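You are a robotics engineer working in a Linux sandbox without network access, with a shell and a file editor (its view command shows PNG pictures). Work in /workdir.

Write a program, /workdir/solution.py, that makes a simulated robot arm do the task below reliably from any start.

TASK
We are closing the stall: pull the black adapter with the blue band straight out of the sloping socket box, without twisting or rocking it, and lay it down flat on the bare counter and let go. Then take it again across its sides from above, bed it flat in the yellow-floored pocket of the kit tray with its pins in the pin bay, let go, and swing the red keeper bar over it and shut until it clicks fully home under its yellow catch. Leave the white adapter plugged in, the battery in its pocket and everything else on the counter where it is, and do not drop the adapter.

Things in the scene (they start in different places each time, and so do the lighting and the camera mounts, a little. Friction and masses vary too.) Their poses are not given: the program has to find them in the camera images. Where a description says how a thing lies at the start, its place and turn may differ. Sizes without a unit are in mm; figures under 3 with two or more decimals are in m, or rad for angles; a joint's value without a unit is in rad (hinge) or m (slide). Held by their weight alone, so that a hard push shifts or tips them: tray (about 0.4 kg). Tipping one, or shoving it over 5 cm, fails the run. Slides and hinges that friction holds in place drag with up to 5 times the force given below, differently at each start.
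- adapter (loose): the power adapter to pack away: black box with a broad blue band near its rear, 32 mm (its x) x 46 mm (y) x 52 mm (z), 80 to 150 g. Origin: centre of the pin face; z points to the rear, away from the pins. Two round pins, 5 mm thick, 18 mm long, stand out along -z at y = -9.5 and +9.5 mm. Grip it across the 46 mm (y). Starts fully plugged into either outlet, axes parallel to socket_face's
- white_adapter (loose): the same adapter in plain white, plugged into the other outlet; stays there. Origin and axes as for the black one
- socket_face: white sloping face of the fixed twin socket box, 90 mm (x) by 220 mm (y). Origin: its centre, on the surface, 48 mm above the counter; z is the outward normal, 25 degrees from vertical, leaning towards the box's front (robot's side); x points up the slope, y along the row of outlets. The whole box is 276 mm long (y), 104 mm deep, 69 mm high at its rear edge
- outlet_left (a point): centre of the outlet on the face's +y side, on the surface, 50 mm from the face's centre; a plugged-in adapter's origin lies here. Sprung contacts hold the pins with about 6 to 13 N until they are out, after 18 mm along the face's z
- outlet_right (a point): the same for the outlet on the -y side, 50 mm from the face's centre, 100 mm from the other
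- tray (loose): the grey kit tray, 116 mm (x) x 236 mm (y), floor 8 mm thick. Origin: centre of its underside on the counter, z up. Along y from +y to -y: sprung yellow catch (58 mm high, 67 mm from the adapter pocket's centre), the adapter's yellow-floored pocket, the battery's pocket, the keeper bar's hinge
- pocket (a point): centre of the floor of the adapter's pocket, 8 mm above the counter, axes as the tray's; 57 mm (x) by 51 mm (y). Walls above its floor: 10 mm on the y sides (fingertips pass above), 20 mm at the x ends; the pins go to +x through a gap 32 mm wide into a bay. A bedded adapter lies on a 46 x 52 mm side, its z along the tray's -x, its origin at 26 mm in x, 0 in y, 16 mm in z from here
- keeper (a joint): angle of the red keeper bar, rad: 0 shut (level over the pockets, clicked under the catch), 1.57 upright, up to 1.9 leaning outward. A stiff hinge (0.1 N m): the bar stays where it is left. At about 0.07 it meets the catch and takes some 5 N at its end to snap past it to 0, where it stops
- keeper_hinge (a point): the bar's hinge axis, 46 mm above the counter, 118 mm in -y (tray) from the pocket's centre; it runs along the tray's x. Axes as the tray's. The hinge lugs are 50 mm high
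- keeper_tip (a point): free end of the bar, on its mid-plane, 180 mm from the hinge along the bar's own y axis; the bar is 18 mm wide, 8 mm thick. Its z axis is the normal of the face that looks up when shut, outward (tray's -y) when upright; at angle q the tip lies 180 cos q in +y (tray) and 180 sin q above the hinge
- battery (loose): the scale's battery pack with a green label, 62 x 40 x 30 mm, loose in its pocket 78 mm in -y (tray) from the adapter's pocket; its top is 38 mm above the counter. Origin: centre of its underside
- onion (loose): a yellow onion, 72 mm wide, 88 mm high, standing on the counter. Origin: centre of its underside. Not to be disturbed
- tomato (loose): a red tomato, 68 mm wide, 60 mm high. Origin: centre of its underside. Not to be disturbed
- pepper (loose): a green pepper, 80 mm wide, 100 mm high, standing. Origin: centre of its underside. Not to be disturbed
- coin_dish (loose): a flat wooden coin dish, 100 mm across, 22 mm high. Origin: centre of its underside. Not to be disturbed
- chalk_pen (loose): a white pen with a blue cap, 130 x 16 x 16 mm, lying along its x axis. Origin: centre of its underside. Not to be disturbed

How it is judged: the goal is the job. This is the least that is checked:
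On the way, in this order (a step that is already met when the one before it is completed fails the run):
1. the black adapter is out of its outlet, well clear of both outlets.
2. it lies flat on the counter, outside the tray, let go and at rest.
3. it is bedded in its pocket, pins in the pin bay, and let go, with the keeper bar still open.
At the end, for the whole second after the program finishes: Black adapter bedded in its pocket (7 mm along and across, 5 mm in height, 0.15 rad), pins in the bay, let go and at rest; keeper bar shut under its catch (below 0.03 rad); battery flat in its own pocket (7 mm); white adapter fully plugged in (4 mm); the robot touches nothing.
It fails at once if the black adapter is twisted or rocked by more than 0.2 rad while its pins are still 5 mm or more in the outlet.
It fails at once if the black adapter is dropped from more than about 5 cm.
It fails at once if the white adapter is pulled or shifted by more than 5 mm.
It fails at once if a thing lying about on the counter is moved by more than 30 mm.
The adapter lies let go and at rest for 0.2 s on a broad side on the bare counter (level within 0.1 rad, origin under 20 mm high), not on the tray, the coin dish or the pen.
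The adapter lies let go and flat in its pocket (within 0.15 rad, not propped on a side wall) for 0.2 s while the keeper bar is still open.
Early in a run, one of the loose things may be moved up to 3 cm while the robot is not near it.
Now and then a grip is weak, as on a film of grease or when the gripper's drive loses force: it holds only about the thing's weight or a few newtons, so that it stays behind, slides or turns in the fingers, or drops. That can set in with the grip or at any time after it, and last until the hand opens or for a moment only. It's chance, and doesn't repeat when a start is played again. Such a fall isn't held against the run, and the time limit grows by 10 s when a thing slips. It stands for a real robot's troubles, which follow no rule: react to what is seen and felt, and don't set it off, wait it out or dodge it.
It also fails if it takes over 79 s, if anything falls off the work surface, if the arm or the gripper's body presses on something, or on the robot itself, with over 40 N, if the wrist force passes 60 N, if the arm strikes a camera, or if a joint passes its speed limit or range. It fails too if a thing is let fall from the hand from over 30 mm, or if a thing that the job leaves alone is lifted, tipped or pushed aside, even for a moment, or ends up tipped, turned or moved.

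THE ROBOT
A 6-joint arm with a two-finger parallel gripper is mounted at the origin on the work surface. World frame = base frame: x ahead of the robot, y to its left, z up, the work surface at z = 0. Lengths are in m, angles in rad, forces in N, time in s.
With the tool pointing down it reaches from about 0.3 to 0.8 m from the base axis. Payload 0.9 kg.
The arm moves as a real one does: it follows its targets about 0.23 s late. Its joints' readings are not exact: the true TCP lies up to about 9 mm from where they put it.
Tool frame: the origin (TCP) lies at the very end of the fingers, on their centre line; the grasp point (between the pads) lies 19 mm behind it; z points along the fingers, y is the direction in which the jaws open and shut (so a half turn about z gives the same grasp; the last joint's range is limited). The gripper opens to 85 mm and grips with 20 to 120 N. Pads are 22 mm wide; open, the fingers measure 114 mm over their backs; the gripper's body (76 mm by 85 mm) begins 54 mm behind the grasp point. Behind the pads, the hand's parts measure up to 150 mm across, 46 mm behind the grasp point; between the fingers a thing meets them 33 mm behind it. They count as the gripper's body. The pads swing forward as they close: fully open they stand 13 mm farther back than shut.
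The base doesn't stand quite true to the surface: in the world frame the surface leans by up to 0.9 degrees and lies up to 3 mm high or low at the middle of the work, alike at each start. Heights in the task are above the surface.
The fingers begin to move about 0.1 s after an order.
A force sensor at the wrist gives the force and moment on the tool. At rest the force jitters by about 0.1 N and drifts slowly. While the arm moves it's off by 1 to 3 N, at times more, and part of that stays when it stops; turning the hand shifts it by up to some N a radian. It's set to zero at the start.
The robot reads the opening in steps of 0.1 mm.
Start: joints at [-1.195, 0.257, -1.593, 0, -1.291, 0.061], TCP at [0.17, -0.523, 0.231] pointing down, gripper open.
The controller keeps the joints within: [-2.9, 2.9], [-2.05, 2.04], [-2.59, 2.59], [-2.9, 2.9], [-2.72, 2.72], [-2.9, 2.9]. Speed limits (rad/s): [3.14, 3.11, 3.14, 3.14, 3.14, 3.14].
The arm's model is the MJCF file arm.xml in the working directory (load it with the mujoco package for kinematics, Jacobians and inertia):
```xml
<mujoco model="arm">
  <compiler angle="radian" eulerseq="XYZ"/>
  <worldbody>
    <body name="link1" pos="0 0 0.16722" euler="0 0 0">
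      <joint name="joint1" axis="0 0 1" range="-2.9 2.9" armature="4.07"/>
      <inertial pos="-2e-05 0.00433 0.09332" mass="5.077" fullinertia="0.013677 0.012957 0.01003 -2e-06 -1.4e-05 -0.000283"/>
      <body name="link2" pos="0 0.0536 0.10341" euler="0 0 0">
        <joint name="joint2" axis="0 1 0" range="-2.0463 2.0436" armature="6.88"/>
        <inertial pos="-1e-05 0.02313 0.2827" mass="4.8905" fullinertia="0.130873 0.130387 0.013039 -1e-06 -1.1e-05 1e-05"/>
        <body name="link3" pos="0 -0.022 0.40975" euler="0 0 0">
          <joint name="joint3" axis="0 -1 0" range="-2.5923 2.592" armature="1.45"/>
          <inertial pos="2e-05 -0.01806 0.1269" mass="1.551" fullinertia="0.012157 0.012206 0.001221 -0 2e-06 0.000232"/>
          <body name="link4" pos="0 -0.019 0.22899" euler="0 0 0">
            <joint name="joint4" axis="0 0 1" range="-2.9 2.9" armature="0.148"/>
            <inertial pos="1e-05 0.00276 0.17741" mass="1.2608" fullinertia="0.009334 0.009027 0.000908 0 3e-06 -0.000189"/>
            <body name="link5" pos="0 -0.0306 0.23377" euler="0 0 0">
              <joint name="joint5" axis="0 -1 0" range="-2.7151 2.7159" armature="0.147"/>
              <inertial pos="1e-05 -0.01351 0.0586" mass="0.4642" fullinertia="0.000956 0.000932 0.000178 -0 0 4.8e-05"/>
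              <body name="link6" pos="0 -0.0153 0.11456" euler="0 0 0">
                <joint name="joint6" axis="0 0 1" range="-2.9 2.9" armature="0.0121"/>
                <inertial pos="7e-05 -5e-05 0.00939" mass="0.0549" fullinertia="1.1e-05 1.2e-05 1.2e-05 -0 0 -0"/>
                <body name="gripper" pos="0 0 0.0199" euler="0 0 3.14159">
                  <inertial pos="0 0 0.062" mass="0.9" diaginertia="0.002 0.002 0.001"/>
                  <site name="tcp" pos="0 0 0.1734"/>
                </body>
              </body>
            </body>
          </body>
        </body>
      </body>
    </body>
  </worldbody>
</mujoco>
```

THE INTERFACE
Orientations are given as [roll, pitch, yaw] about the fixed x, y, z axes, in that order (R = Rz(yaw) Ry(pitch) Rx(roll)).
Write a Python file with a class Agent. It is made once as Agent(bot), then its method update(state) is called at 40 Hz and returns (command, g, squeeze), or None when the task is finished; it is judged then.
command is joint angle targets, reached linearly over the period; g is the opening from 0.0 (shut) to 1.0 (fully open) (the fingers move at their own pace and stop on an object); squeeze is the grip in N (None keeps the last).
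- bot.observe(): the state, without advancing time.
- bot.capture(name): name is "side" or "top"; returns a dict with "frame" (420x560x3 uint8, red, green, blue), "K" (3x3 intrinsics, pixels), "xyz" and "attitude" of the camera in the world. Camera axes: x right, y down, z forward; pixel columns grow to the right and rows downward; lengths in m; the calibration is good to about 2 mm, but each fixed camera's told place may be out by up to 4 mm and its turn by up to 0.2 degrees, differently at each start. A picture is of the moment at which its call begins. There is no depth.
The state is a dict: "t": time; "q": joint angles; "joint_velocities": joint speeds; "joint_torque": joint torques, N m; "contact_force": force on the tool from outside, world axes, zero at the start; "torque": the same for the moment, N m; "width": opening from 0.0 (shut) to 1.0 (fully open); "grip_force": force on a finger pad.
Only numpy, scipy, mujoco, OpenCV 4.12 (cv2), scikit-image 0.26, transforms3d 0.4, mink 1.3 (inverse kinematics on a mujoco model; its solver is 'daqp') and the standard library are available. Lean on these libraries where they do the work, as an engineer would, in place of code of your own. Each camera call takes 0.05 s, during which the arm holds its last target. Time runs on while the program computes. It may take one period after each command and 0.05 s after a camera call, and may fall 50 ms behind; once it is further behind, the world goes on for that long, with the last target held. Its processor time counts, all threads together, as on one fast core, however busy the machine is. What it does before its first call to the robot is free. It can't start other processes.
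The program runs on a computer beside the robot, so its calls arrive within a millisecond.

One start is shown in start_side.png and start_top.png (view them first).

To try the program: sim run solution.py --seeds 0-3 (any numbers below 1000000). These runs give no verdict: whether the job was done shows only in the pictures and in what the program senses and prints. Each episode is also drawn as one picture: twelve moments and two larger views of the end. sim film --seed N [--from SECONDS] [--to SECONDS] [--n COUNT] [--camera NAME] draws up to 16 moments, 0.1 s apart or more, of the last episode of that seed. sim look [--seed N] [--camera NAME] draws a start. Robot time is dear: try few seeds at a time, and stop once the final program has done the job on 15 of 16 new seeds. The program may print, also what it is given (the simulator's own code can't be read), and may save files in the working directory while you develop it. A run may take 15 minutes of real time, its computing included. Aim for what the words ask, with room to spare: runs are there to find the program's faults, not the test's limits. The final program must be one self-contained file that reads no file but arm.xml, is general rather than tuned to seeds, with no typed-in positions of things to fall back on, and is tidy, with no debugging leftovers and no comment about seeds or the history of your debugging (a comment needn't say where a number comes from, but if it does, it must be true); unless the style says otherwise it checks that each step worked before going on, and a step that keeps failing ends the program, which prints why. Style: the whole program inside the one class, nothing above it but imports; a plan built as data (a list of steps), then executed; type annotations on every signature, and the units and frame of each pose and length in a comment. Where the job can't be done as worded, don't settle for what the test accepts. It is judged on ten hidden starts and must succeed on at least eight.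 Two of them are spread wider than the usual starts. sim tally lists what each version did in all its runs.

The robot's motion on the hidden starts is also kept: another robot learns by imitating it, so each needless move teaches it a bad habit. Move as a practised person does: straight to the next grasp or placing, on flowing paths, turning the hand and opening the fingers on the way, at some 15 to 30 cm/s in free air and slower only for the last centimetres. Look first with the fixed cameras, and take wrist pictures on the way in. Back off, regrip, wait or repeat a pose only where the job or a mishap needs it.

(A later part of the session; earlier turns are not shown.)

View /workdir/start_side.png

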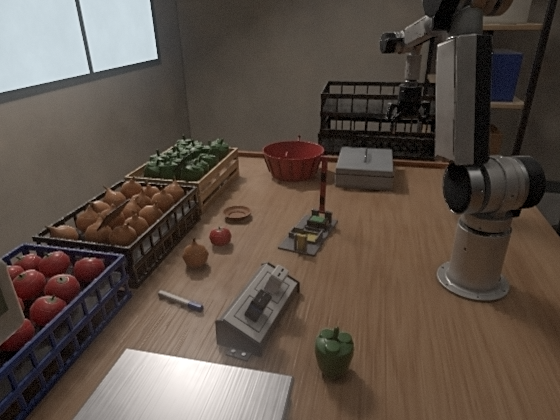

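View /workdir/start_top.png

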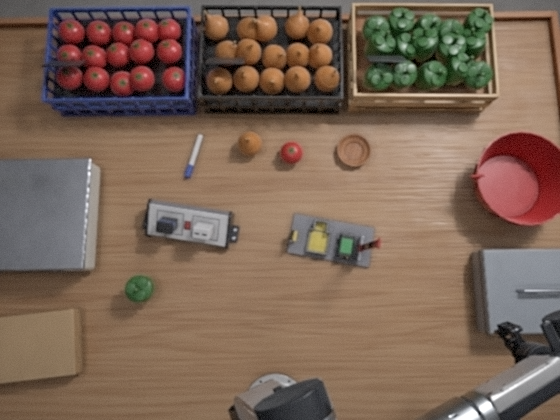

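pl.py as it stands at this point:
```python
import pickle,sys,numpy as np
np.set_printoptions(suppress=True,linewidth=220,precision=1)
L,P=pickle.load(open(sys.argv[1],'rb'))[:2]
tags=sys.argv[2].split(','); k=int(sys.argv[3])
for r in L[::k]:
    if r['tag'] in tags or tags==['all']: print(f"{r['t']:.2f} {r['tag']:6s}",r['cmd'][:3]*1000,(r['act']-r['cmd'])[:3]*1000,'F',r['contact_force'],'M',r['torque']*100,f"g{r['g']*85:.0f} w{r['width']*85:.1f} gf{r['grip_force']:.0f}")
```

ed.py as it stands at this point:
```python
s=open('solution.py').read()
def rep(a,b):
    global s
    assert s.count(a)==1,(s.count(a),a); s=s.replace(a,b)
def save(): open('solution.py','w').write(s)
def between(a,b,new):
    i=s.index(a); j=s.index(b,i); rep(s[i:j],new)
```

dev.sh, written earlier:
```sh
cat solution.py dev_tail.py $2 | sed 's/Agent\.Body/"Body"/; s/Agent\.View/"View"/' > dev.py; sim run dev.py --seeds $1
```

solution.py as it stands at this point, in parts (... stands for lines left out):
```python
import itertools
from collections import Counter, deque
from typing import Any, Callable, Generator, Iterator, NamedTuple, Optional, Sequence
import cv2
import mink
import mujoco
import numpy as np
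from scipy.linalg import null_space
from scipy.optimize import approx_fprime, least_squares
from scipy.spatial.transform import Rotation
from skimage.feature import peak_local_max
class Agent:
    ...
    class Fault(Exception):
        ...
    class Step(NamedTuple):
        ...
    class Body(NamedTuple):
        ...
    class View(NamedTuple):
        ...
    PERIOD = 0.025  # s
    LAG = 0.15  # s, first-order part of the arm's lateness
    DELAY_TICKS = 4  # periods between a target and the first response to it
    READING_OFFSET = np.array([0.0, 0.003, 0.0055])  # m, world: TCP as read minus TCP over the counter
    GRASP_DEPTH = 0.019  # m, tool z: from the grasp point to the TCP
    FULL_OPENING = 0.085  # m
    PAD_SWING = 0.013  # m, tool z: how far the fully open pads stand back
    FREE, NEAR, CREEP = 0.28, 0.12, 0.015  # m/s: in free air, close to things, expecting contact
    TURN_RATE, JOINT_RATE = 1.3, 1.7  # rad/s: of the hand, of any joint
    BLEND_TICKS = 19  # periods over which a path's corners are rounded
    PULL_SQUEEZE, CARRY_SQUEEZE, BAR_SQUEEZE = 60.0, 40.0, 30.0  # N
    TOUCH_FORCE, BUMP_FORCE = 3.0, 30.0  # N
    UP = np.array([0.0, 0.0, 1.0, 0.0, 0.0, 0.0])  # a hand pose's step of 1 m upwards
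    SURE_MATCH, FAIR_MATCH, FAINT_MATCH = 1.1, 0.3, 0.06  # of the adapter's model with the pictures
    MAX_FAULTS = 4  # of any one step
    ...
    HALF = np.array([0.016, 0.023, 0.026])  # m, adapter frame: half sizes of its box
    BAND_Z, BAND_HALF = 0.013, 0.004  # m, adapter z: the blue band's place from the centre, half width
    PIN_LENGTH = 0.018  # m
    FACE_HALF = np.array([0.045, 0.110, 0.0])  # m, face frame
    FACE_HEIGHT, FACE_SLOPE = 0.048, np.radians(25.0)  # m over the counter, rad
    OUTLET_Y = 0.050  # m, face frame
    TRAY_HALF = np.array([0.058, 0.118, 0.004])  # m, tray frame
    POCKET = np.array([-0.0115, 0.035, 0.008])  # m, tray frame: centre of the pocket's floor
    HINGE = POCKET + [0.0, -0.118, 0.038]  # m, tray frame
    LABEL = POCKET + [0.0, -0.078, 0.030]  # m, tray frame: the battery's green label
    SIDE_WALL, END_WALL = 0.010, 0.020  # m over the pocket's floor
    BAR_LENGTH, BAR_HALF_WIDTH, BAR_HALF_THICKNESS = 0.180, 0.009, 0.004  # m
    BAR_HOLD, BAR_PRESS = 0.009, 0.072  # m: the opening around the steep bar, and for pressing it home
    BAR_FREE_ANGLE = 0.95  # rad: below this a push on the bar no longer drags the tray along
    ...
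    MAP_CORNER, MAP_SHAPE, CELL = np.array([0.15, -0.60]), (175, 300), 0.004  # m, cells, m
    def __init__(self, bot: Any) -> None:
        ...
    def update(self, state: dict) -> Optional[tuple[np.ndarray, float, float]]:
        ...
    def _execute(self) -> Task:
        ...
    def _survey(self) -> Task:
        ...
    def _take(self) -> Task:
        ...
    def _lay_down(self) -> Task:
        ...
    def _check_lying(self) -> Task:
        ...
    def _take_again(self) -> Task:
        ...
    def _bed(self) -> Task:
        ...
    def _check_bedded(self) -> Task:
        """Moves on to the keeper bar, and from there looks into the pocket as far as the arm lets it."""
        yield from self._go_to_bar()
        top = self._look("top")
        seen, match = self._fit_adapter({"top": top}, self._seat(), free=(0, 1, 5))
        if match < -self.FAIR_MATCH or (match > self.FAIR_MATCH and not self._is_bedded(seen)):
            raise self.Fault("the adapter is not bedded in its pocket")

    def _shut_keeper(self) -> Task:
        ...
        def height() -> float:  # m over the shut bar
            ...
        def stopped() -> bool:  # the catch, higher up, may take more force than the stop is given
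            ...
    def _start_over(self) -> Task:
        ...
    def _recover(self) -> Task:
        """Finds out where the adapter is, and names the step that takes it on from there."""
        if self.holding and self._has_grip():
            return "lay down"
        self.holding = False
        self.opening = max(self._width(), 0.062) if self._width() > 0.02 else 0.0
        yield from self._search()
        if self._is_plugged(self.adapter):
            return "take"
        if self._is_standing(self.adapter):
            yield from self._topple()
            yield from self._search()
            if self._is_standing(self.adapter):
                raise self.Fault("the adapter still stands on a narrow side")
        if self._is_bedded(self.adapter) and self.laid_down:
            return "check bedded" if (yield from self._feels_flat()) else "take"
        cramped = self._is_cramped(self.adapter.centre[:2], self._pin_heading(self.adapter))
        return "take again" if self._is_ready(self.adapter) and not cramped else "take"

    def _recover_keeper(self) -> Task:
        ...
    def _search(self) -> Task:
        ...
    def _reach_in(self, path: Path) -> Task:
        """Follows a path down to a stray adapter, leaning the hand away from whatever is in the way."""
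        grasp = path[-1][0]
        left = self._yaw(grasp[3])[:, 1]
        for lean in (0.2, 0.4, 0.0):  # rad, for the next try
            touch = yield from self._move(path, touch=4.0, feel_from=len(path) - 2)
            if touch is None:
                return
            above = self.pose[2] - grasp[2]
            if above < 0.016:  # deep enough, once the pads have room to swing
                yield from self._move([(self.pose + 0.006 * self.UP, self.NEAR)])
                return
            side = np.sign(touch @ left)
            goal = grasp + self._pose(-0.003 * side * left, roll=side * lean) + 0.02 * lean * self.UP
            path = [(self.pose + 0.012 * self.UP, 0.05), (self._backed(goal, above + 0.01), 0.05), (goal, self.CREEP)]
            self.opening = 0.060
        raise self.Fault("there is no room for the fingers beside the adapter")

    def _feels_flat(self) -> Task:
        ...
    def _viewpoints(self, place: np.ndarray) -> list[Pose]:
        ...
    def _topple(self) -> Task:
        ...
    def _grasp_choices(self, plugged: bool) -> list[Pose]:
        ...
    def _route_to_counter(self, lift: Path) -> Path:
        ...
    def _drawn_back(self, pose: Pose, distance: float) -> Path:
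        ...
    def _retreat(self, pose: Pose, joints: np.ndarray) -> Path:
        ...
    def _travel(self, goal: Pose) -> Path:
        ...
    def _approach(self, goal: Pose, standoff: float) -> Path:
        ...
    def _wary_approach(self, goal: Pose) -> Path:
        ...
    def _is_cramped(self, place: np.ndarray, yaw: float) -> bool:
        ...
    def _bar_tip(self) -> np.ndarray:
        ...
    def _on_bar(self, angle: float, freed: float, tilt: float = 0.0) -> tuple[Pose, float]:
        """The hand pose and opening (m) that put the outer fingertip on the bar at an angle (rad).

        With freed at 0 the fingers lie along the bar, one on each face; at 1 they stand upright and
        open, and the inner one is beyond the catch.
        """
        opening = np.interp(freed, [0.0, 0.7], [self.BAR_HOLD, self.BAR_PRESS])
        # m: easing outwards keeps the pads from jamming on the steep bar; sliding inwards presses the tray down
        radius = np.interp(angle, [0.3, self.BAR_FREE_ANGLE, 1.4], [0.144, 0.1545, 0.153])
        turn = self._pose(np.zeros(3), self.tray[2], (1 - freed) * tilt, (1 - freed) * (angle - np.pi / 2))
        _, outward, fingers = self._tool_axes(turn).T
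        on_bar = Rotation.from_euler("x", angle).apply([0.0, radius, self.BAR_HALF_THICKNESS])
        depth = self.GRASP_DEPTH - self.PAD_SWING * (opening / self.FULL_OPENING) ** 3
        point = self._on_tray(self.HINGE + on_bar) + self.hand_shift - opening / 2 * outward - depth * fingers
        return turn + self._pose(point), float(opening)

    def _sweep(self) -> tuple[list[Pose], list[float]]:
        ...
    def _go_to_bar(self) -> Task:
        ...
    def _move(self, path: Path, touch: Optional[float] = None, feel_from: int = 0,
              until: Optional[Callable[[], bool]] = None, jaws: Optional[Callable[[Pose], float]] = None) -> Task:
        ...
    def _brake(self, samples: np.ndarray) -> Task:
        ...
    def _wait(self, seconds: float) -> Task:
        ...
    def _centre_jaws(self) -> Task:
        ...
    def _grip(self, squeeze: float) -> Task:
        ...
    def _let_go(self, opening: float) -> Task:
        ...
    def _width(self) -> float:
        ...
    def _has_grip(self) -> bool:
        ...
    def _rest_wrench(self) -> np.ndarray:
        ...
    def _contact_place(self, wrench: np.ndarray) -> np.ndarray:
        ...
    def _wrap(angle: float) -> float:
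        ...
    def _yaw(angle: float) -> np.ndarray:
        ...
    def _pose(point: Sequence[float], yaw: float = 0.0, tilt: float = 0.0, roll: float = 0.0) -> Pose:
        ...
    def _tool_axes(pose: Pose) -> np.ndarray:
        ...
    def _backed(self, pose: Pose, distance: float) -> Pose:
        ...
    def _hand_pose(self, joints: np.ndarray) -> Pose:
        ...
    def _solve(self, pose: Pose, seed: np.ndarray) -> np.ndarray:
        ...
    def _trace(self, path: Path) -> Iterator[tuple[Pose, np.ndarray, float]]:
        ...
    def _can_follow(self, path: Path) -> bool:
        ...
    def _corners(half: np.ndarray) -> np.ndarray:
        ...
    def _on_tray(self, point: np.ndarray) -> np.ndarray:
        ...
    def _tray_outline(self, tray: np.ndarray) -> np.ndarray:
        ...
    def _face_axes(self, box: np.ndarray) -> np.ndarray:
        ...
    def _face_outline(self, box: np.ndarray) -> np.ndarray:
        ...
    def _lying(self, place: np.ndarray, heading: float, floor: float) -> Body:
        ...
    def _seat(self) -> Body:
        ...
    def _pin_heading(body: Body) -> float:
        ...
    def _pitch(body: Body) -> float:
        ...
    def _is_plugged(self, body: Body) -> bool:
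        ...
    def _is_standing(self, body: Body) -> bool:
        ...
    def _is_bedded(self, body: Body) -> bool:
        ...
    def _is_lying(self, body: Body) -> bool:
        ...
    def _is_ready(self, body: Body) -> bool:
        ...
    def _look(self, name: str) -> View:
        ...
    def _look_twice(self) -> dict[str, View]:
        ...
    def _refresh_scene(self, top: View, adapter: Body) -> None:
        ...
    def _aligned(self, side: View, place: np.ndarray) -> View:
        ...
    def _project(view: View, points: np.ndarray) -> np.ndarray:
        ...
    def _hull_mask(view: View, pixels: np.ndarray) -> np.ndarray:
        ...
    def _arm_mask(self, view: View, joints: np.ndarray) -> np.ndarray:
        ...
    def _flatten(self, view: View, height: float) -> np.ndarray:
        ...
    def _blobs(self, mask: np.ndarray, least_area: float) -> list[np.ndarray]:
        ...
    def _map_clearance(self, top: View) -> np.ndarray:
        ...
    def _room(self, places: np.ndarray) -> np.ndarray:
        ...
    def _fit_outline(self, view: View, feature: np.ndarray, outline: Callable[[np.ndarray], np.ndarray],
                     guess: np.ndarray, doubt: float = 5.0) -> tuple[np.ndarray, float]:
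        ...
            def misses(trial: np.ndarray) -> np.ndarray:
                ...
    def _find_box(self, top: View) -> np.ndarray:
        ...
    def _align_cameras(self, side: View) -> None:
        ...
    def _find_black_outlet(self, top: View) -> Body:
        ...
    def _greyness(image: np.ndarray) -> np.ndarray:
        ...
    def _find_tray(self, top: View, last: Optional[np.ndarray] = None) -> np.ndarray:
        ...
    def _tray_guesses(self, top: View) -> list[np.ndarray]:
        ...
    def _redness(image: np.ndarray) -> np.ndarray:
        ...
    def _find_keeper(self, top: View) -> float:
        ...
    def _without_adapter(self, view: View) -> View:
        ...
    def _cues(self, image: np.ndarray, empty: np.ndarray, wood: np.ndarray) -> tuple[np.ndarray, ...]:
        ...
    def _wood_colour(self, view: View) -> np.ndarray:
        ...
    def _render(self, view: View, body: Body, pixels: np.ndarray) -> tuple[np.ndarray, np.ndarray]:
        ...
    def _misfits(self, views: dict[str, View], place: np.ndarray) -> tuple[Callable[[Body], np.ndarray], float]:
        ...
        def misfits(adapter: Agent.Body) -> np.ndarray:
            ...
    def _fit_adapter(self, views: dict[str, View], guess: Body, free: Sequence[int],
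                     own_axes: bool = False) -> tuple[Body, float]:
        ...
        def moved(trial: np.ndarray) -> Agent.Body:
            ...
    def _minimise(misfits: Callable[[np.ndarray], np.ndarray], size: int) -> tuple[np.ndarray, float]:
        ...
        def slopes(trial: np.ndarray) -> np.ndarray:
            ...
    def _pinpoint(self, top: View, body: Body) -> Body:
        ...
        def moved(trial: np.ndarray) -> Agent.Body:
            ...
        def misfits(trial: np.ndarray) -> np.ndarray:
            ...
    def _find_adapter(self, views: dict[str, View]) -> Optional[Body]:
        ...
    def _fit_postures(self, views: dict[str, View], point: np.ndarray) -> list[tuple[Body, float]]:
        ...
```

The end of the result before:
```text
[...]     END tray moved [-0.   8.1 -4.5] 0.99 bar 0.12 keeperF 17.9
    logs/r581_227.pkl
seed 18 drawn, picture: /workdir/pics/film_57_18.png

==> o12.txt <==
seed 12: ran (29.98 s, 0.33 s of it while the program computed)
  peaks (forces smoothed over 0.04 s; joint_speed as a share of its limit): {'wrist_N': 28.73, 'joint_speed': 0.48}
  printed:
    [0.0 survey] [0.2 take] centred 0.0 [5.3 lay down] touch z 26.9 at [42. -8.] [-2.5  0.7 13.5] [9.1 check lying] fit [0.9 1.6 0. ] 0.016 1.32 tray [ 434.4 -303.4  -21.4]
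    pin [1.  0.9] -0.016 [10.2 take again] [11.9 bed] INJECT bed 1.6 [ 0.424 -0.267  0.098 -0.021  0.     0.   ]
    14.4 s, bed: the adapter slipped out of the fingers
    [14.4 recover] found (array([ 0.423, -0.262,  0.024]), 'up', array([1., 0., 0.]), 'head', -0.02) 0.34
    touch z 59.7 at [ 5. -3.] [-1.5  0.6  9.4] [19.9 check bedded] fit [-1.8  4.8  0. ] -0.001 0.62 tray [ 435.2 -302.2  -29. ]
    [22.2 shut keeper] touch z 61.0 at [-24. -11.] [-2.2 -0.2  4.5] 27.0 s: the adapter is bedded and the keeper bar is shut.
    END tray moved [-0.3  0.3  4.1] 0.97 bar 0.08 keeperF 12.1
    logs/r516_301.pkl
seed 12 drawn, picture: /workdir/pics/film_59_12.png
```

```bash
cd /workdir && python pl.py logs/r581_227.pkl all 1 | awk '$1>23.0 && $1<24.1'; python pl.py logs/r581_227.pkl shut_keeper 4;  python pl.py logs/r545_244.pkl shut_keeper 4; cat pv.py
```

View /workdir/pics/film_57_18.png

```text
23.02 bed    [ 495.5 -214.2   94.9] [-2.4  5.9  9.1] F [ 1.8 -3.1 -0.6] M [-8.8 -5.3  5.8] g0 w44.6 gf49
23.04 bed    [ 495.6 -214.8   92.2] [-2.3  4.1 10. ] F [ 1.6 -2.8 -0.1] M [-7.1 -1.   6. ] g0 w44.6 gf49
23.07 bed    [ 495.7 -215.1   89.4] [-2.1  2.5 10.7] F [ 2.  -2.7 -0.9] M [-6.4  0.4  5.9] g0 w44.6 gf49
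23.09 bed    [ 495.8 -215.3   86.6] [-1.6  1.3 11.2] F [ 1.6 -2.5 -1.7] M [-6.7 -0.7  4.7] g0 w44.6 gf49
23.12 bed    [ 495.8 -215.3   83.7] [-1.2  0.3 11.5] F [ 1.4 -3.1 -1.9] M [-7.  -2.   6.7] g0 w44.6 gf49
23.14 bed    [ 495.8 -215.4   80.8] [-0.7 -0.3 11.6] F [ 0.2 -2.5 -2.1] M [-2.3  4.2  6.9] g0 w44.6 gf49
23.17 bed    [ 495.8 -215.4   78.1] [ 0.1 -0.8 11.8] F [-0.1 -3.  -1.3] M [-3.1  0.9  6.3] g0 w44.6 gf49
23.19 bed    [ 495.8 -215.4   75.5] [ 1.  -1.1 12. ] F [ 0.3 -3.4 -1.4] M [ 0.2 -3.4  7.1] g0 w44.6 gf49
23.22 bed    [ 495.8 -215.4   73.2] [ 1.8 -1.4 11.9] F [ 0.4 -3.  -1.1] M [-2.4 -5.2  6.1] g0 w44.6 gf49
23.24 bed    [ 495.8 -215.4   71.1] [ 2.1 -1.5 11.5] F [ 0.3 -3.6 -0.6] M [-2.  -4.7  6.8] g0 w44.6 gf49
23.27 bed    [ 495.8 -215.4   69.2] [ 2.1 -1.5 10.6] F [ 0.9 -3.7 -1.2] M [-1.4 -3.7  5.4] g0 w44.6 gf49
23.29 bed    [ 495.8 -215.4   67.6] [ 1.8 -1.4  9.5] F [ 1.3 -3.5 -1.2] M [-1.3 -1.8  5.6] g0 w44.6 gf49
23.32 bed    [ 495.8 -215.4   66.2] [ 1.3 -1.2  8.1] F [ 2.  -2.9 -1.4] M [-0.4 -0.8  6.2] g0 w44.6 gf49
23.34 bed    [ 495.8 -215.4   65.1] [ 0.7 -1.   6.7] F [ 1.  -3.7 -1.7] M [ 0.3 -0.1  5.9] g0 w44.6 gf49
23.37 bed    [ 495.8 -215.4   64.2] [ 0.1 -0.8  5.3] F [ 0.6 -3.5 -1.5] M [0.2 0.8 6.2] g0 w44.6 gf49
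23.39 bed    [ 495.8 -215.4   63.5] [-0.4 -0.6  4. ] F [ 1.  -2.8 -1.5] M [0.8 1.2 5.3] g0 w44.6 gf49
23.42 bed    [ 495.8 -215.4   62.9] [-0.7 -0.5  2.9] F [-0.2 -3.3 -1.1] M [0.8 1.7 7.1] g0 w44.6 gf49
23.44 bed    [ 495.8 -215.4   62.4] [-0.9 -0.4  2. ] F [ 0.4 -3.7 -1.4] M [1.4 2.4 6.3] g0 w44.6 gf49
23.47 bed    [ 495.8 -215.4   62. ] [-0.9 -0.4  1.4] F [ 0.1 -3.8 -1.2] M [-0.4  1.7  6.5] g0 w44.6 gf49
23.49 bed    [ 495.8 -215.4   61.6] [-0.9 -0.3  1. ] F [-0.1 -3.1 -0.7] M [-0.1  1.9  6. ] g0 w44.6 gf49
23.52 bed    [ 495.8 -215.4   61.3] [-0.7 -0.3  0.9] F [-0.3 -3.2 -1. ] M [0.3 0.8 6.7] g0 w44.6 gf49
23.54 bed    [ 495.8 -215.4   60.9] [-0.5 -0.3  0.9] F [ 0.5 -2.9 -1.1] M [-0.6 -1.   5.7] g0 w44.6 gf49
23.57 bed    [ 495.8 -215.4   60.5] [-0.2 -0.2  1.1] F [ 0.9 -2.9 -0.8] M [-1.1 -0.7  5.9] g0 w44.6 gf49
23.59 bed    [ 495.8 -215.4   60.1] [-0.1 -0.2  1.2] F [ 0.8 -3.5 -0.4] M [ 0.2 -0.5  6.5] g0 w44.6 gf49
23.62 bed    [ 495.8 -215.4   59.8] [ 0.1 -0.1  1.4] F [ 0.4 -3.2  0. ] M [-1.3  2.5  6.2] g0 w44.6 gf49
23.64 bed    [ 495.8 -215.4   59.4] [ 0.2 -0.1  1.7] F [ 0.2 -3.2  1.2] M [-5.7  6.5  7.8] g0 w44.6 gf49
23.67 lay_down [ 496.1 -215.4   62.1] [ 0.   0.  -1.2] F [ 0.2 -2.8  2.7] M [-6.8 15.2  6. ] g0 w44.6 gf49
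23.69 lay_down [ 496.1 -215.4   62.1] [ 0.1  0.  -1.4] F [ 1.5 -2.9 -0.4] M [  4.2 -19.6   8.5] g0 w44.6 gf49
23.72 lay_down [ 496.1 -215.4   62.2] [ 0.1  0.  -1.6] F [ 1.6 -3.3 -1.1] M [  0.3 -15.9   7.8] g0 w44.6 gf49
23.74 lay_down [ 496.1 -215.4   62.3] [ 0.2  0.1 -1.7] F [ 1.4 -3.3 -0.8] M [ -0.5 -12.7   7. ] g0 w44.6 gf49
23.77 lay_down [ 496.1 -215.4   62.6] [ 0.2  0.1 -2. ] F [ 1.3 -3.5 -0.9] M [ -0.4 -11.5   7.4] g0 w44.6 gf49
23.79 lay_down [ 496.1 -215.4   63.1] [ 0.2  0.1 -2.6] F [ 1.5 -3.4 -0.8] M [ -0.5 -11.6   7.1] g0 w44.6 gf49
23.82 lay_down [ 496.1 -215.4   64. ] [ 0.1  0.1 -3.4] F [ 1.7 -3.7 -1.1] M [ -1.8 -17.9   7.8] g0 w44.6 gf49
23.84 lay_down [ 496.1 -215.4   65.1] [ 0.   0.1 -4.5] F [ 3.  -3.6 -0.8] M [ -3.2 -40.7   9.7] g0 w44.6 gf49
23.87 lay_down [ 496.1 -215.4   66.7] [-0.3  0.3 -6.1] F [ 2.9 -3.8 -1.2] M [ -3.7 -36.8   9.4] g0 w44.6 gf49
23.89 lay_down [ 496.1 -215.4   68.7] [-0.9  0.5 -8.1] F [ 2.3 -3.4 -2.1] M [ -2.  -34.2   9.7] g0 w44.6 gf49
23.92 lay_down [ 496.1 -215.4   71.2] [ -1.6   0.7 -10.3] F [ 2.2 -3.7 -2.3] M [  0.5 -27.4   8.3] g0 w44.6 gf49
23.94 lay_down [ 496.1 -215.4   74.1] [ -2.4   1.  -12.5] F [ 1.  -3.9 -3.3] M [0.2 3.1 6.2] g0 w44.6 gf49
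23.97 lay_down [ 496.1 -215.4   77.5] [ -3.    1.2 -14.5] F [ 0.6 -3.6 -3.4] M [0.9 3.4 6.3] g0 w44.6 gf49
23.99 lay_down [ 496.1 -215.4   81.1] [ -3.2   1.3 -16.2] F [ 0.1 -2.9 -2.9] M [0.2 3.  6.1] g0 w44.6 gf49
24.02 lay_down [ 496.1 -215.4   85.1] [ -3.    1.2 -17.4] F [ 0.5 -4.  -1.8] M [1.  2.5 7.1] g0 w44.6 gf49
24.04 lay_down [ 496.1 -215.4   89.3] [ -2.5   1.  -18.3] F [ 1.3 -3.9 -2. ] M [-0.2  0.6  6.7] g0 w44.6 gf49
24.07 lay_down [ 496.1 -215.4   93.6] [ -1.8   0.8 -18.7] F [ 0.9 -4.3 -1. ] M [-0.8 -0.6  6.9] g0 w44.6 gf49
24.09 lay_down [ 496.1 -215.4   98.1] [ -1.1   0.5 -18.8] F [ 0.5 -4.  -0.3] M [-1.  -1.6  6.5] g0 w44.6 gf49
35.57 shut_keeper [ 513.5 -351.4  217. ] [ 0.2  0.2 -0.4] F [ 0.9 -3.3  0.1] M [-6.2 -0.9  5.9] g9 w44.0 gf0
35.67 shut_keeper [ 513.5 -351.4  217. ] [ 0.2  0.2 -0.4] F [ 0.9 -3.3 -0.1] M [-6.3 -0.9  6.3] g9 w38.2 gf0
35.77 shut_keeper [ 513.5 -351.4  217. ] [ 0.2  0.2 -0.4] F [ 0.8 -3.2  0.1] M [-6.2 -1.   5.8] g9 w23.3 gf0
35.87 shut_keeper [ 513.5 -351.4  217. ] [ 0.2  0.1 -0.4] F [ 0.7 -3.3  0.2] M [-5.3 -0.7  5.7] g9 w9.5 gf0
35.97 shut_keeper [ 513.3 -350.   217.1] [ 0.5 -1.1 -0.5] F [ 0.3 -1.7  1.5] M [20.2 11.7  9.2] g9 w9.1 gf1
36.07 shut_keeper [ 512.4 -344.4  217.3] [ 0.4 -5.7 -2.2] F [ 1.2 -3.7  0.4] M [-15.2  -5.1   6.4] g9 w9.1 gf0
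36.17 shut_keeper [ 510.9 -333.8  217.5] [  0.7 -13.2  -2.5] F [ 0.6 -5.5 -0.5] M [-51.2  -4.3   6.4] g9 w9.1 gf1
36.27 shut_keeper [ 508.9 -320.3  216.9] [  0.9 -15.   -1.5] F [ 0.7 -3.6  2.9] M [26.   5.8  6.7] g9 w9.1 gf11
36.37 shut_keeper [ 506.9 -306.6  215.3] [  1.4 -14.4   0.6] F [ 0.5 -3.9 -2.9] M [11.7  0.7  4.8] g9 w9.1 gf7
36.47 shut_keeper [ 504.9 -293.   212.7] [  1.6 -13.6   2.5] F [-0.4 -3.3 -0.3] M [16.1  5.5  4.9] g9 w9.1 gf7
36.57 shut_keeper [ 503.  -279.7  209.1] [  1.8 -13.4   4.3] F [ 0.8 -2.8  5. ] M [30.6 16.9  3.8] g9 w9.1 gf10
36.67 shut_keeper [ 501.1 -266.7  204.4] [  2.  -13.4   6.1] F [-1.3 -1.4 11.6] M [44.5 36.6 -1.7] g9 w9.1 gf12
36.77 shut_keeper [ 499.3 -254.1  198.7] [  2.2 -13.    7.8] F [-4.2  0.7 17.4] M [ 50.7  58.4 -13.4] g9 w9.1 gf14
36.87 shut_keeper [ 497.5 -242.1  191.8] [  2.7 -12.2   9. ] F [-1.6  0.1 16.7] M [15.3 24.9 -3.6] g9 w9.1 gf9
36.97 shut_keeper [ 495.9 -230.8  183.9] [  2.2 -10.9   8.7] F [ 2.2 -4.8  4.3] M [ -0.5 -13.1  19.2] g12 w9.1 gf1
37.07 shut_keeper [ 494.3 -220.2  174.9] [ 1.6 -9.9 10.4] F [ 2.4 -5.6  5. ] M [ -0.6 -14.1  20.4] g19 w9.9 gf1
37.17 shut_keeper [ 492.9 -210.3  165.2] [ 1.6 -9.6 11.8] F [ 0.8 -4.4  6.2] M [-19.   -3.4  11.2] g27 w16.7 gf1
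37.27 shut_keeper [ 491.5 -200.9  154.9] [ 1.8 -9.8 12.3] F [ 1.4 -5.6  5.8] M [-19.4   5.8   2.2] g35 w24.4 gf1
37.37 shut_keeper [ 490.2 -191.9  144.3] [ 1.8 -9.5 11.5] F [-0.  -4.4  5.5] M [-11.6  -3.4  11.6] g44 w32.6 gf1
37.47 shut_keeper [ 489.  -183.4  133.2] [ 1.4 -8.8 11.3] F [ 2.1 -3.7  5.8] M [ -9.4 -10.   17. ] g52 w40.8 gf1
37.57 shut_keeper [ 487.8 -175.5  121.9] [ 0.2 -6.4 10.5] F [ 3.9 -3.7  4.2] M [ -4.  -39.   35.7] g61 w49.5 gf1
37.67 shut_keeper [ 486.8 -168.6  111. ] [-0.5 -4.4 10. ] F [ 0.6 -3.4  4.8] M [ 6.1 -6.8 14.2] g68 w58.2 gf1
37.77 shut_keeper [ 486.1 -163.7  101.8] [-0.7 -2.8  8.9] F [ 1.  -2.7  3.7] M [7.3 7.9 3.8] g72 w66.6 gf1
37.87 shut_keeper [ 485.6 -160.6   93.9] [ 0.2 -1.2  7.7] F [-1.4 -1.8  4. ] M [ 3.6 26.1 -2.8] g72 w71.8 gf1
37.97 shut_keeper [ 485.3 -158.5   86. ] [ 0.7 -1.   8.1] F [-1.4 -1.4  2.8] M [17.3 17.1  2.3] g72 w72.0 gf1
38.07 shut_keeper [ 485.1 -157.1   79.2] [ 0.8 -1.5  7. ] F [ 1.2 -1.9  4.2] M [26.7  1.2  6.5] g72 w72.0 gf1
38.17 shut_keeper [ 485.  -156.5   75.3] [ 0.4 -0.9  3.4] F [ 2.8 -2.7  2.2] M [  5.5 -33.8  12.8] g72 w72.0 gf1
38.27 shut_keeper [ 485.  -156.3   73.5] [-0.4 -0.2  1.4] F [ 3.2 -4.3  2.3] M [-27.8 -38.3  12.5] g72 w72.0 gf1
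38.37 shut_keeper [ 485.  -156.2   72. ] [-0.2 -0.2  2.2] F [-0.8 -3.6  2.7] M [-14.1  28.5  -0.9] g72 w72.0 gf1
38.47 shut_keeper [ 485.  -156.1   70.5] [ 0.6 -0.   2.6] F [-1.1 -3.3  2.9] M [-0.4 37.7 -0. ] g72 w72.0 gf1
38.57 shut_keeper [ 485. -156.   69.] [0.5 0.1 1.8] F [-0.8 -1.9  2.4] M [11.6 18.4  3.1] g72 w72.0 gf1
38.67 shut_keeper [ 484.9 -155.9   67.5] [0.4 0.  1.8] F [-1.   0.2 11.9] M [20.7 24.   1.9] g72 w72.0 gf6
38.77 shut_keeper [ 484.9 -155.8   66. ] [ 0.5 -0.   2.5] F [-1.8  0.9 11.2] M [43.3 47.4 -2.7] g72 w72.0 gf5
38.87 shut_keeper [ 484.9 -155.8   64.5] [ 0.5 -0.1  2.3] F [-0.1  0.3  7.7] M [41.8 23.5  3. ] g72 w72.0 gf4
38.97 shut_keeper [ 484.9 -155.7   63. ] [ 0.5 -0.2  1.8] F [ 1.  -0.2  4.4] M [41.4 -0.9  8. ] g72 w72.0 gf2
39.07 shut_keeper [ 484.9 -155.6   61.5] [ 0.4 -0.3  1.5] F [ 2.4 -2.1  1.2] M [ 14.4 -17.5   9.5] g72 w72.0 gf1
39.17 shut_keeper [ 484.9 -155.5   60. ] [-0.4 -0.2  1.1] F [ 0.6 -2.6  0.9] M [-4.9 -7.7  9. ] g72 w72.0 gf1
39.27 shut_keeper [ 484.6 -155.7   62.3] [ 0.  -0.  -1.6] F [-0.7 -2.3 12. ] M [-25.6  21.8   0.2] g72 w72.0 gf6
39.37 shut_keeper [ 484.6 -155.7   65.5] [ 0.  -0.  -4.7] F [-0.8 -2.4 11.7] M [-25.7  21.8   0.7] g72 w72.0 gf6
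39.47 shut_keeper [ 484.6 -155.7   75.5] [ -1.1   0.3 -13.3] F [ 1.  -2.9  0.2] M [-0.6 -2.9  7.1] g72 w72.0 gf0
39.57 shut_keeper [ 484.6 -155.7   92.1] [ -3.7   0.9 -21. ] F [ 0.9 -2.3 -1.5] M [1.2 2.7 5.5] g72 w72.0 gf0
39.67 shut_keeper [ 484.6 -155.7  108.7] [ -1.4   0.3 -18.9] F [ 0.9 -2.   0.4] M [-0.9 -2.3  6.9] g72 w72.0 gf0
39.77 shut_keeper [ 484.6 -155.7  118.7] [  0.2  -0.  -10.6] F [ 1.6 -3.7  1. ] M [ 0.2 -0.3  5.2] g72 w72.0 gf0
39.87 shut_keeper [ 484.6 -155.7  121.9] [ 0.2 -0.  -2.6] F [ 2.  -3.4  1.1] M [ 0.2 -1.2  5.9] g72 w72.0 gf0
39.97 shut_keeper [ 484.6 -155.7  122.1] [-0.   0.   0.5] F [ 1.  -3.7  0.6] M [ 0.1 -0.9  6.1] g72 w72.0 gf0
36.26 shut_keeper [ 434.9 -248.   214.3] [ 0.2  0.1 -0.3] F [ 0.5 -1.5  0.2] M [-11.4   3.4   5.5] g9 w44.0 gf0
36.41 shut_keeper [ 434.9 -248.   214.3] [ 0.2  0.1 -0.3] F [ 0.3 -1.4  0.3] M [-12.    3.6   5.4] g9 w44.0 gf0
36.51 shut_keeper [ 434.9 -248.   214.3] [ 0.2  0.1 -0.3] F [ 0.3 -1.5  0. ] M [-11.6   3.9   5.7] g9 w30.7 gf0
36.61 shut_keeper [ 434.9 -248.   214.3] [ 0.2  0.1 -0.3] F [ 0.5 -1.5  0.3] M [-11.6   3.3   4.8] g9 w15.8 gf0
36.71 shut_keeper [ 435.  -247.6  214.4] [ 0.2 -0.1 -0.4] F [0.2 0.3 1.6] M [24.2  3.7 10. ] g9 w9.1 gf1
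36.81 shut_keeper [ 435.6 -244.5  214.9] [-0.4 -2.9 -1. ] F [ 0.9 -2.1  0. ] M [-12.7   0.6   5.3] g9 w9.1 gf0
36.91 shut_keeper [ 437.4 -236.5  215.9] [-2.9 -9.5 -2.7] F [-1.  -5.  -0.1] M [-54.8  17.6   8.6] g9 w9.1 gf1
37.01 shut_keeper [ 440.1 -224.2  217. ] [ -4.2 -14.1  -3. ] F [ 0.6 -3.8 -3.9] M [ 7.7 -3.7 11.2] g9 w9.1 gf10
37.11 shut_keeper [ 443.1 -210.7  217.4] [ -4.1 -14.6  -1.5] F [ 0.7 -3.1 -2.5] M [12.8 -7.3  6.9] g9 w9.1 gf9
37.21 shut_keeper [ 446.1 -197.1  216.6] [ -3.6 -13.9   0.7] F [ 0.1 -2.2 -2.5] M [12.9 -5.   6.1] g9 w9.1 gf8
37.31 shut_keeper [ 449.1 -183.6  214.7] [ -3.3 -13.5   2.4] F [-3.  -1.5  4.5] M [27.3 21.5  3.6] g9 w9.1 gf9
37.41 shut_keeper [ 452.1 -170.2  211.8] [ -3.  -13.4   4.2] F [-2.7  0.1 11.9] M [47.4 42.  -1.3] g9 w9.1 gf11
37.51 shut_keeper [ 454.9 -157.1  207.9] [ -2.5 -12.9   6. ] F [-1.5 -1.7  5.9] M [52.4 46.1 -1.1] g9 w9.1 gf10
37.61 shut_keeper [ 457.8 -144.4  203. ] [ -1.8 -12.6   7.6] F [-2.4  0.3  9.3] M [59.4 48.1 -6.3] g9 w9.1 gf11
37.71 shut_keeper [ 460.5 -132.1  196.9] [ -1.3 -12.    9. ] F [ 0.2  2.5 13.2] M [51.  36.3 -6.6] g9 w9.1 gf11
37.81 shut_keeper [ 463.  -120.5  189.7] [ -0.9 -11.2  10. ] F [-1.8  1.  10.8] M [25.3 21.9 -0.3] g10 w9.1 gf6
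37.91 shut_keeper [ 465.5 -109.5  181.4] [ -1.5 -10.4   9.4] F [ 0.  -3.   3.8] M [ 5.2 -4.5 11.8] g14 w9.1 gf1
38.01 shut_keeper [467.7 -99.3 172.3] [-2.6 -9.8  8.8] F [ 1.3 -2.3  2.8] M [-1.1 -5.2 14.3] g21 w12.9 gf1
38.11 shut_keeper [469.9 -89.6 162.4] [-4.  -9.8  9. ] F [ 0.4 -3.1  4.8] M [-4.1 -6.4 15.3] g29 w18.7 gf1
38.21 shut_keeper [471.9 -80.4 152.1] [ -3.8 -10.3  11. ] F [-1.5 -3.4  4.9] M [  0.5  28.7 -10.7] g37 w26.6 gf1
38.31 shut_keeper [473.8 -71.7 141.3] [-2.3 -9.1 11. ] F [-0.7 -2.   4.1] M [  3.8  26.4 -11.1] g46 w34.8 gf1
38.41 shut_keeper [475.6 -63.4 130.1] [-1.3 -7.8 11.5] F [-2.3 -4.   4.2] M [  1.2  42.2 -20.8] g55 w43.2 gf1
38.51 shut_keeper [477.3 -55.8 118.9] [ 0.5 -5.4 12.5] F [-2.1 -0.   4.9] M [  7.2  32.9 -16.2] g63 w51.8 gf1
38.61 shut_keeper [478.7 -49.5 108.4] [ 0.6 -3.8  9.9] F [ 1.9 -1.2  4.5] M [11.6 -9.3 13.2] g71 w60.7 gf1
38.71 shut_keeper [479.7 -45.2  99.5] [ 0.  -2.2  7.4] F [ 2.2 -1.2  3.7] M [ 13.7 -12.5  13.7] g72 w68.5 gf1
38.81 shut_keeper [480.3 -42.4  91.4] [ 0.2 -0.8  7.7] F [-0.1 -0.7  4.7] M [22.9  3.5  5.3] g72 w72.0 gf1
38.91 shut_keeper [480.7 -40.5  83.5] [ 0.8 -1.   8.8] F [-0.8  0.2  3. ] M [23.1 15.9  0. ] g72 w72.0 gf1
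39.01 shut_keeper [480.9 -39.4  77.5] [ 1.4 -1.6  8.5] F [-1.8 -0.7  3.4] M [18.4 33.1 -1.2] g72 w72.0 gf1
39.11 shut_keeper [481.  -39.   74.5] [ 1.6 -0.9  5.4] F [-1.2 -1.7  2.4] M [ 3.4 24.3 -0.6] g72 w72.0 gf1
39.21 shut_keeper [481.  -38.9  72.9] [ 1.4 -0.2  1.8] F [ 2.4 -0.8  2.4] M [ 18.3 -32.5  11.7] g72 w72.0 gf1
39.31 shut_keeper [481.1 -38.8  71.4] [ 0.7 -0.1  1. ] F [ 2.  -2.4  2. ] M [-19.6 -35.2  13.6] g72 w72.0 gf1
39.41 shut_keeper [481.1 -38.7  69.9] [0.1 0.1 1.4] F [ 2.9 -1.4  2.7] M [ -4.9 -35.4  14.3] g72 w72.0 gf1
39.51 shut_keeper [481.1 -38.6  68.4] [0.  0.1 1.8] F [ 2.2 -1.4  2.9] M [  5.4 -33.3  12. ] g72 w72.0 gf1
39.61 shut_keeper [481.1 -38.5  66.9] [0.1 0.  1.9] F [ 1.1  0.5 11.9] M [10.9 -6.6  8. ] g72 w72.0 gf6
39.71 shut_keeper [481.2 -38.4  65.5] [ 0.2 -0.   2.3] F [-0.6  1.   9.3] M [29.8 18.1  1.8] g72 w72.0 gf5
39.81 shut_keeper [481.2 -38.3  64. ] [ 0.2 -0.   1.9] F [1.  1.2 6.4] M [36.8  0.1  4.3] g72 w72.0 gf3
39.91 shut_keeper [481.2 -38.2  62.5] [ 0.1 -0.1  1.4] F [1.3 0.5 3.3] M [ 34.1 -17.2   9.3] g72 w72.0 gf2
40.01 shut_keeper [481.2 -38.1  61. ] [-0.4 -0.2  1.1] F [ 0.8 -2.   0.2] M [ 4.8 -7.3  7. ] g72 w72.0 gf0
40.11 shut_keeper [480.3 -38.3  61.7] [-0.   0.  -1.2] F [-0.5 -2.4  8.4] M [-23.7  35.3   1.7] g72 w72.0 gf4
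40.21 shut_keeper [480.3 -38.3  62.3] [ 0.  -0.  -1.9] F [-0.9 -1.9 12.3] M [-38.1  46.6   1. ] g72 w72.0 gf6
40.31 shut_keeper [480.3 -38.3  66.8] [ 0.   0.  -6.3] F [-0.6 -1.6  4.9] M [-8.5 39.  -0.1] g72 w72.0 gf2
40.41 shut_keeper [480.3 -38.3  78.8] [ -1.4   0.  -15.2] F [ 0.3 -2.4 -0.5] M [ 5.4 -1.9  7.2] g72 w72.0 gf0
40.51 shut_keeper [480.3 -38.3  96.2] [ -3.9   0.  -21.3] F [-0.4 -1.9  0. ] M [3.7 5.2 6.9] g72 w72.0 gf0
40.61 shut_keeper [480.3 -38.3 111.5] [ -1.8   0.  -17.7] F [ 0.4 -1.6  1.3] M [ 4.3 -0.1  6.9] g72 w72.0 gf0
40.71 shut_keeper [480.3 -38.3 119.6] [-0.4  0.  -8.9] F [ 1.1 -1.2  0.9] M [ 4.8 -1.1  6.5] g72 w72.0 gf0
40.81 shut_keeper [480.3 -38.3 121.6] [-0.   0.  -1.5] F [-0.4 -1.7  1.3] M [ 4.6 -0.7  4.8] g72 w72.0 gf0
40.91 shut_keeper [480.3 -38.3 121.7] [-0.1  0.   0.6] F [ 0.4 -2.2 -0.4] M [5.3 0.5 7.1] g72 w72.0 gf0
from ov import *
rows=[]
for f,idx in (x.split(':') for x in sys.argv[1:]):
    L,P=pickle.load(open(f'logs/{f}.pkl','rb')); b=Bot({'top':[P[0][1]],'side':[P[1][1]]},L[0]); a=Agent(b); next(a._survey()); r=[]
    print(f,[(i,p[0],p[3]) for i,p in enumerate(P)])
    for i in idx.split(','):
        n,c,st,tag=P[int(i)]; b.d[n]=[c]; a.state=st; v=a._look(n); im=v.image.copy(); im[cv2.morphologyEx(v.hidden.astype(np.uint8),cv2.MORPH_GRADIENT,np.ones((2,2)))>0]=(0,255,0)
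        r.append(crop(a,v._replace(image=im),a._on_tray(a.POCKET+[0,0,.02]),[],(40,35),5))
    rows.append(np.hstack(r))
cv2.imwrite('m.png',np.vstack(rows)[...,::-1])
```

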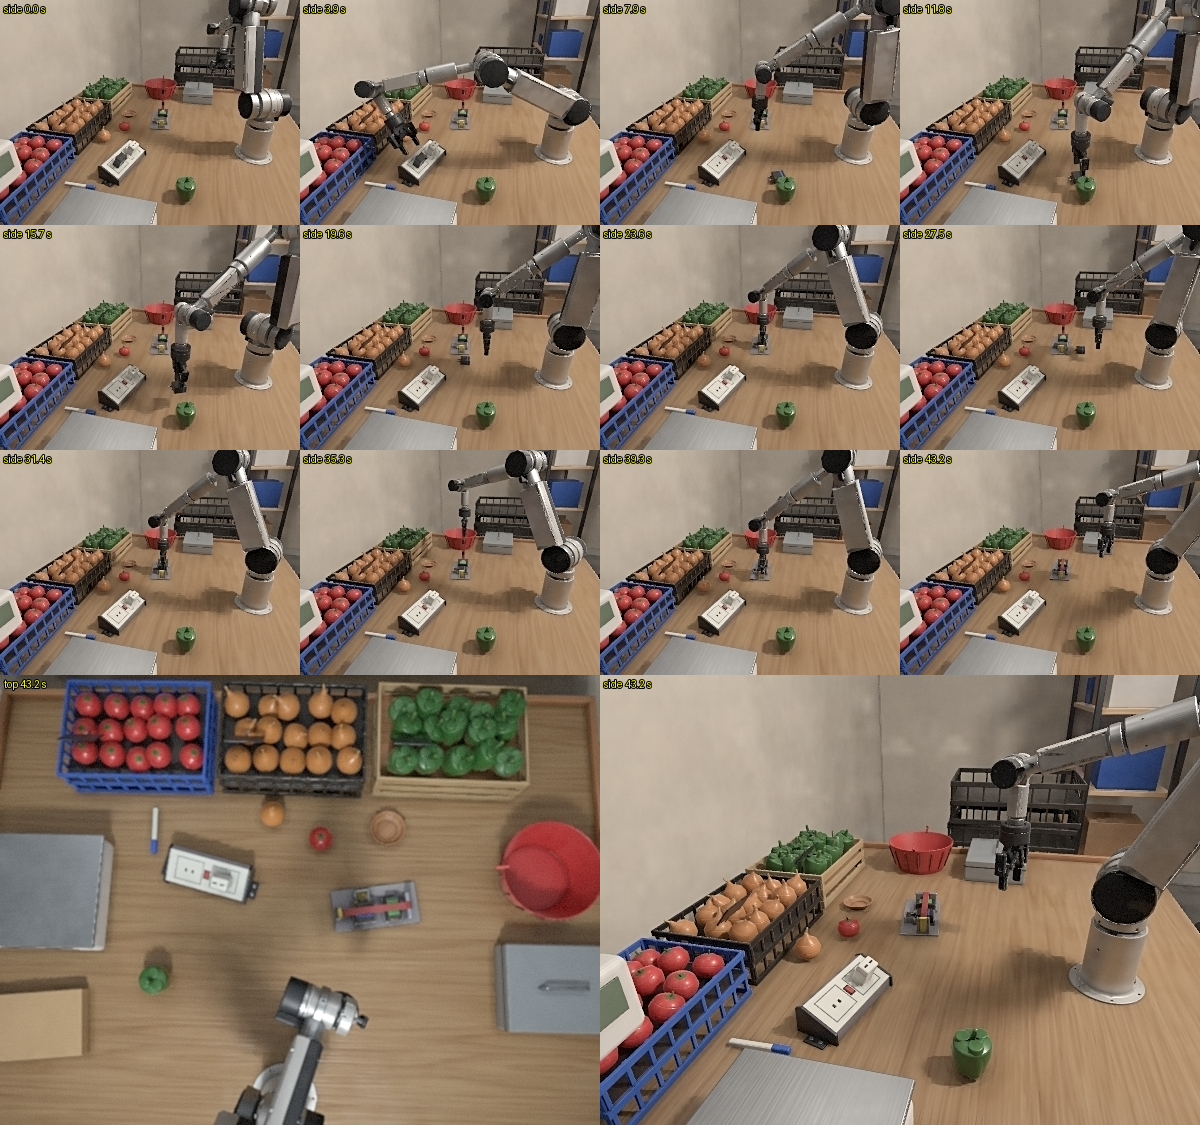

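```bash
cd /workdir && python pv.py r542_298:0,6,7,8 ; python - <<'E'
from ed import *
rep('''            if above < 0.016:  # deep enough, once the pads have room to swing
                yield from self._move([(self.pose + 0.006 * self.UP, self.NEAR)])''','''            if above < 0.010:  # deep enough, once the pads have room to swing
                yield from self._move([(self.pose + 0.004 * self.UP, self.NEAR)])''')
rep('''        if self._is_bedded(self.adapter) and self.laid_down:
            return "check bedded" if (yield from self._feels_flat()) else "take"
''','''        if self._is_bedded(self.adapter) and self.laid_down:
            if not (yield from self._feels_flat()):
                return "take"
            yield from self._go_to_bar()
            return "shut keeper"
''')
rep('''        seen, match = self._fit_adapter({"top": top}, self._seat(), free=(0, 1, 5))
        if match < -self''','''        seen, match = self._fit_adapter({"top": top}, self._seat(), free=(0, 1))
        if match < -self''')
rep('''        turn = self._pose(np.zeros(3), self.tray[2], (1 - freed) * tilt, (1 - freed) * (angle - np.pi / 2))
''','''        roll = angle - np.pi / 2 - 0.03  # rad: ahead of the bar by about its play between the pads
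        turn = self._pose(np.zeros(3), self.tray[2], (1 - freed) * tilt, (1 - freed) * roll)
''')
save()
E
sh dev.sh 100-103
```

View /workdir/m.png

```text
r542_298 [(0, 'top', 'survey'), (1, 'side', 'survey'), (2, 'top', 'take'), (3, 'top', 'check_lying'), (4, 'top', 'recover'), (5, 'side', 'recover'), (6, 'top', 'check_lying'), (7, 'top', 'check_bedded'), (8, 'top', 'recover'), (9, 'side', 'recover'), (10, 'top', 'check_bedded'), (11, 'top', 'recover'), (12, 'side', 'recover'), (13, 'top', 'check_bedded'), (14, 'top', 'recover'), (15, 'side', 'recover'), (16, 'top', 'check_bedded'), (17, 'top', 'inspect'), (18, 'side', 'inspect'), (19, 'top', 'inspect'), (20, 'side', 'inspect')]
seed 100: ran (26.33 s, 0.08 s of it while the program computed)
  peaks (forces smoothed over 0.04 s; joint_speed as a share of its limit): {'wrist_N': 26.27, 'joint_speed': 0.52}
  printed:
    [0.0 survey] [0.2 take] centred 7.9 [5.6 lay down] touch z 27.2 at [64.  6.] [-2.  -0.2  9.4] [9.6 check lying] fit [-5.  -3.7  0. ] -0.013 1.32 tray [ 432.  -210.8  298.1]
    pin [-4.7 -3.1] 0.005 [10.8 take again] [12.4 bed] touch z 38.3 at [ -2. -11.] [-3.   3.3 22.9] [16.2 check bedded] fit [-0.4  1.4  0. ] 0.0 0.63 tray [ 432.  -210.8  298.1]
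    [18.6 shut keeper] touch z 60.8 at [7. 8.] [-1.4 -1.7  2.3] 23.5 s: the adapter is bedded and the keeper bar is shut.
    END tray moved [ -1.6   2.  -10.8] 0.93 bar 0.2 keeperF 13.8
    logs/r583_264.pkl
seed 101: ran (26.57 s, 0.07 s of it while the program computed)
  peaks (forces smoothed over 0.04 s; joint_speed as a share of its limit): {'wrist_N': 13.47, 'joint_speed': 0.58}
  printed:
    [0.0 survey] [0.2 take] centred 0.0 [5.1 lay down] touch z 23.4 at [112.  -9.] [-1.9 -0.4  9.1] [9.6 check lying] fit [1.7 2.4 0. ] 0.016 1.41 tray [ 538.9 -294.8  -65. ]
    pin [1.6 0.8] -0.021 [11.3 take again] [12.9 bed] touch z 38.3 at [  8. -26.] [-1.4  2.   9.1] [16.6 check bedded] fit [-0.1  0.9  0. ] 0.0 0.67 tray [ 538.9 -294.8  -65. ]
    [18.8 shut keeper] touch z 61.0 at [-27. -35.] [-2.4  0.1  3. ] 23.2 s: the adapter is bedded and the keeper bar is shut.
    END tray moved [-0.2  0.5  2.5] 0.91 bar 0.06 keeperF 10.5
    logs/r674_135.pkl
seed 102: ran (25.21 s, 0.08 s of it while the program computed)
  peaks (forces smoothed over 0.04 s; joint_speed as a share of its limit): {'wrist_N': 22.41, 'joint_speed': 0.52}
  printed:
    [0.0 survey] [0.2 take] centred -3.3 [5.3 lay down] touch z 26.0 at [57. 14.] [-3.1 -0.  13.6] [8.8 check lying] fit [5.9 2.1 0. ] -0.043 1.27 tray [ 466.1 -171.7  257. ]
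    pin [5.8 1.4] -0.025 [10.0 take again] [11.7 bed] touch z 38.2 at [ -8. -12.] [-1.5  1.  13.2] [15.7 check bedded] fit [4.8 1.5 0. ] 0.0 0.0 tray [ 466.1 -171.7  257. ]
    [17.9 shut keeper] touch z 60.5 at [ -4. -32.] [-3.4 -1.8  6.6] 22.3 s: the adapter is bedded and the keeper bar is shut.
    END tray moved [-0.3 -0.5  4.1] 0.97 bar 0.1 keeperF 13.9
    logs/r463_289.pkl
seed 103: ran (25.5 s, 0.07 s of it while the program computed)
  peaks (forces smoothed over 0.04 s; joint_speed as a share of its limit): {'wrist_N': 17.29, 'joint_speed': 0.48}
  printed:
    [0.0 survey] [0.2 take] centred -5.1 [4.9 lay down] touch z 25.4 at [ 54. -19.] [-1.3  0.6  6.5] [8.9 check lying] fit [1.8 6.  0. ] 0.02 1.39 tray [ 472.2 -306.3 -146.6]
    pin [1.6 6.1] -0.002 [10.2 take again] [11.9 bed] touch z 38.3 at [-13. -18.] [-1.1  1.4 10.8] [15.9 check bedded] fit [-0.4  4.   0. ] 0.0 0.36 tray [ 472.2 -306.3 -146.6]
    [18.1 shut keeper] touch z 61.0 at [ 14. -41.] [-3.2 -0.1  4.3] 22.4 s: the adapter is bedded and the keeper bar is shut.
    END tray moved [ 0.4  1.8 -5.8] 0.89 bar 0.12 keeperF 11.5
    logs/r429_110.pkl
seed 100 drawn, picture: /workdir/pics/film_63_100.png
seed 101 drawn, picture: /workdir/pics/film_63_101.png
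seed 102 drawn, picture: /workdir/pics/film_63_102.png
seed 103 drawn, picture: /workdir/pics/film_63_103.png
4 run
```

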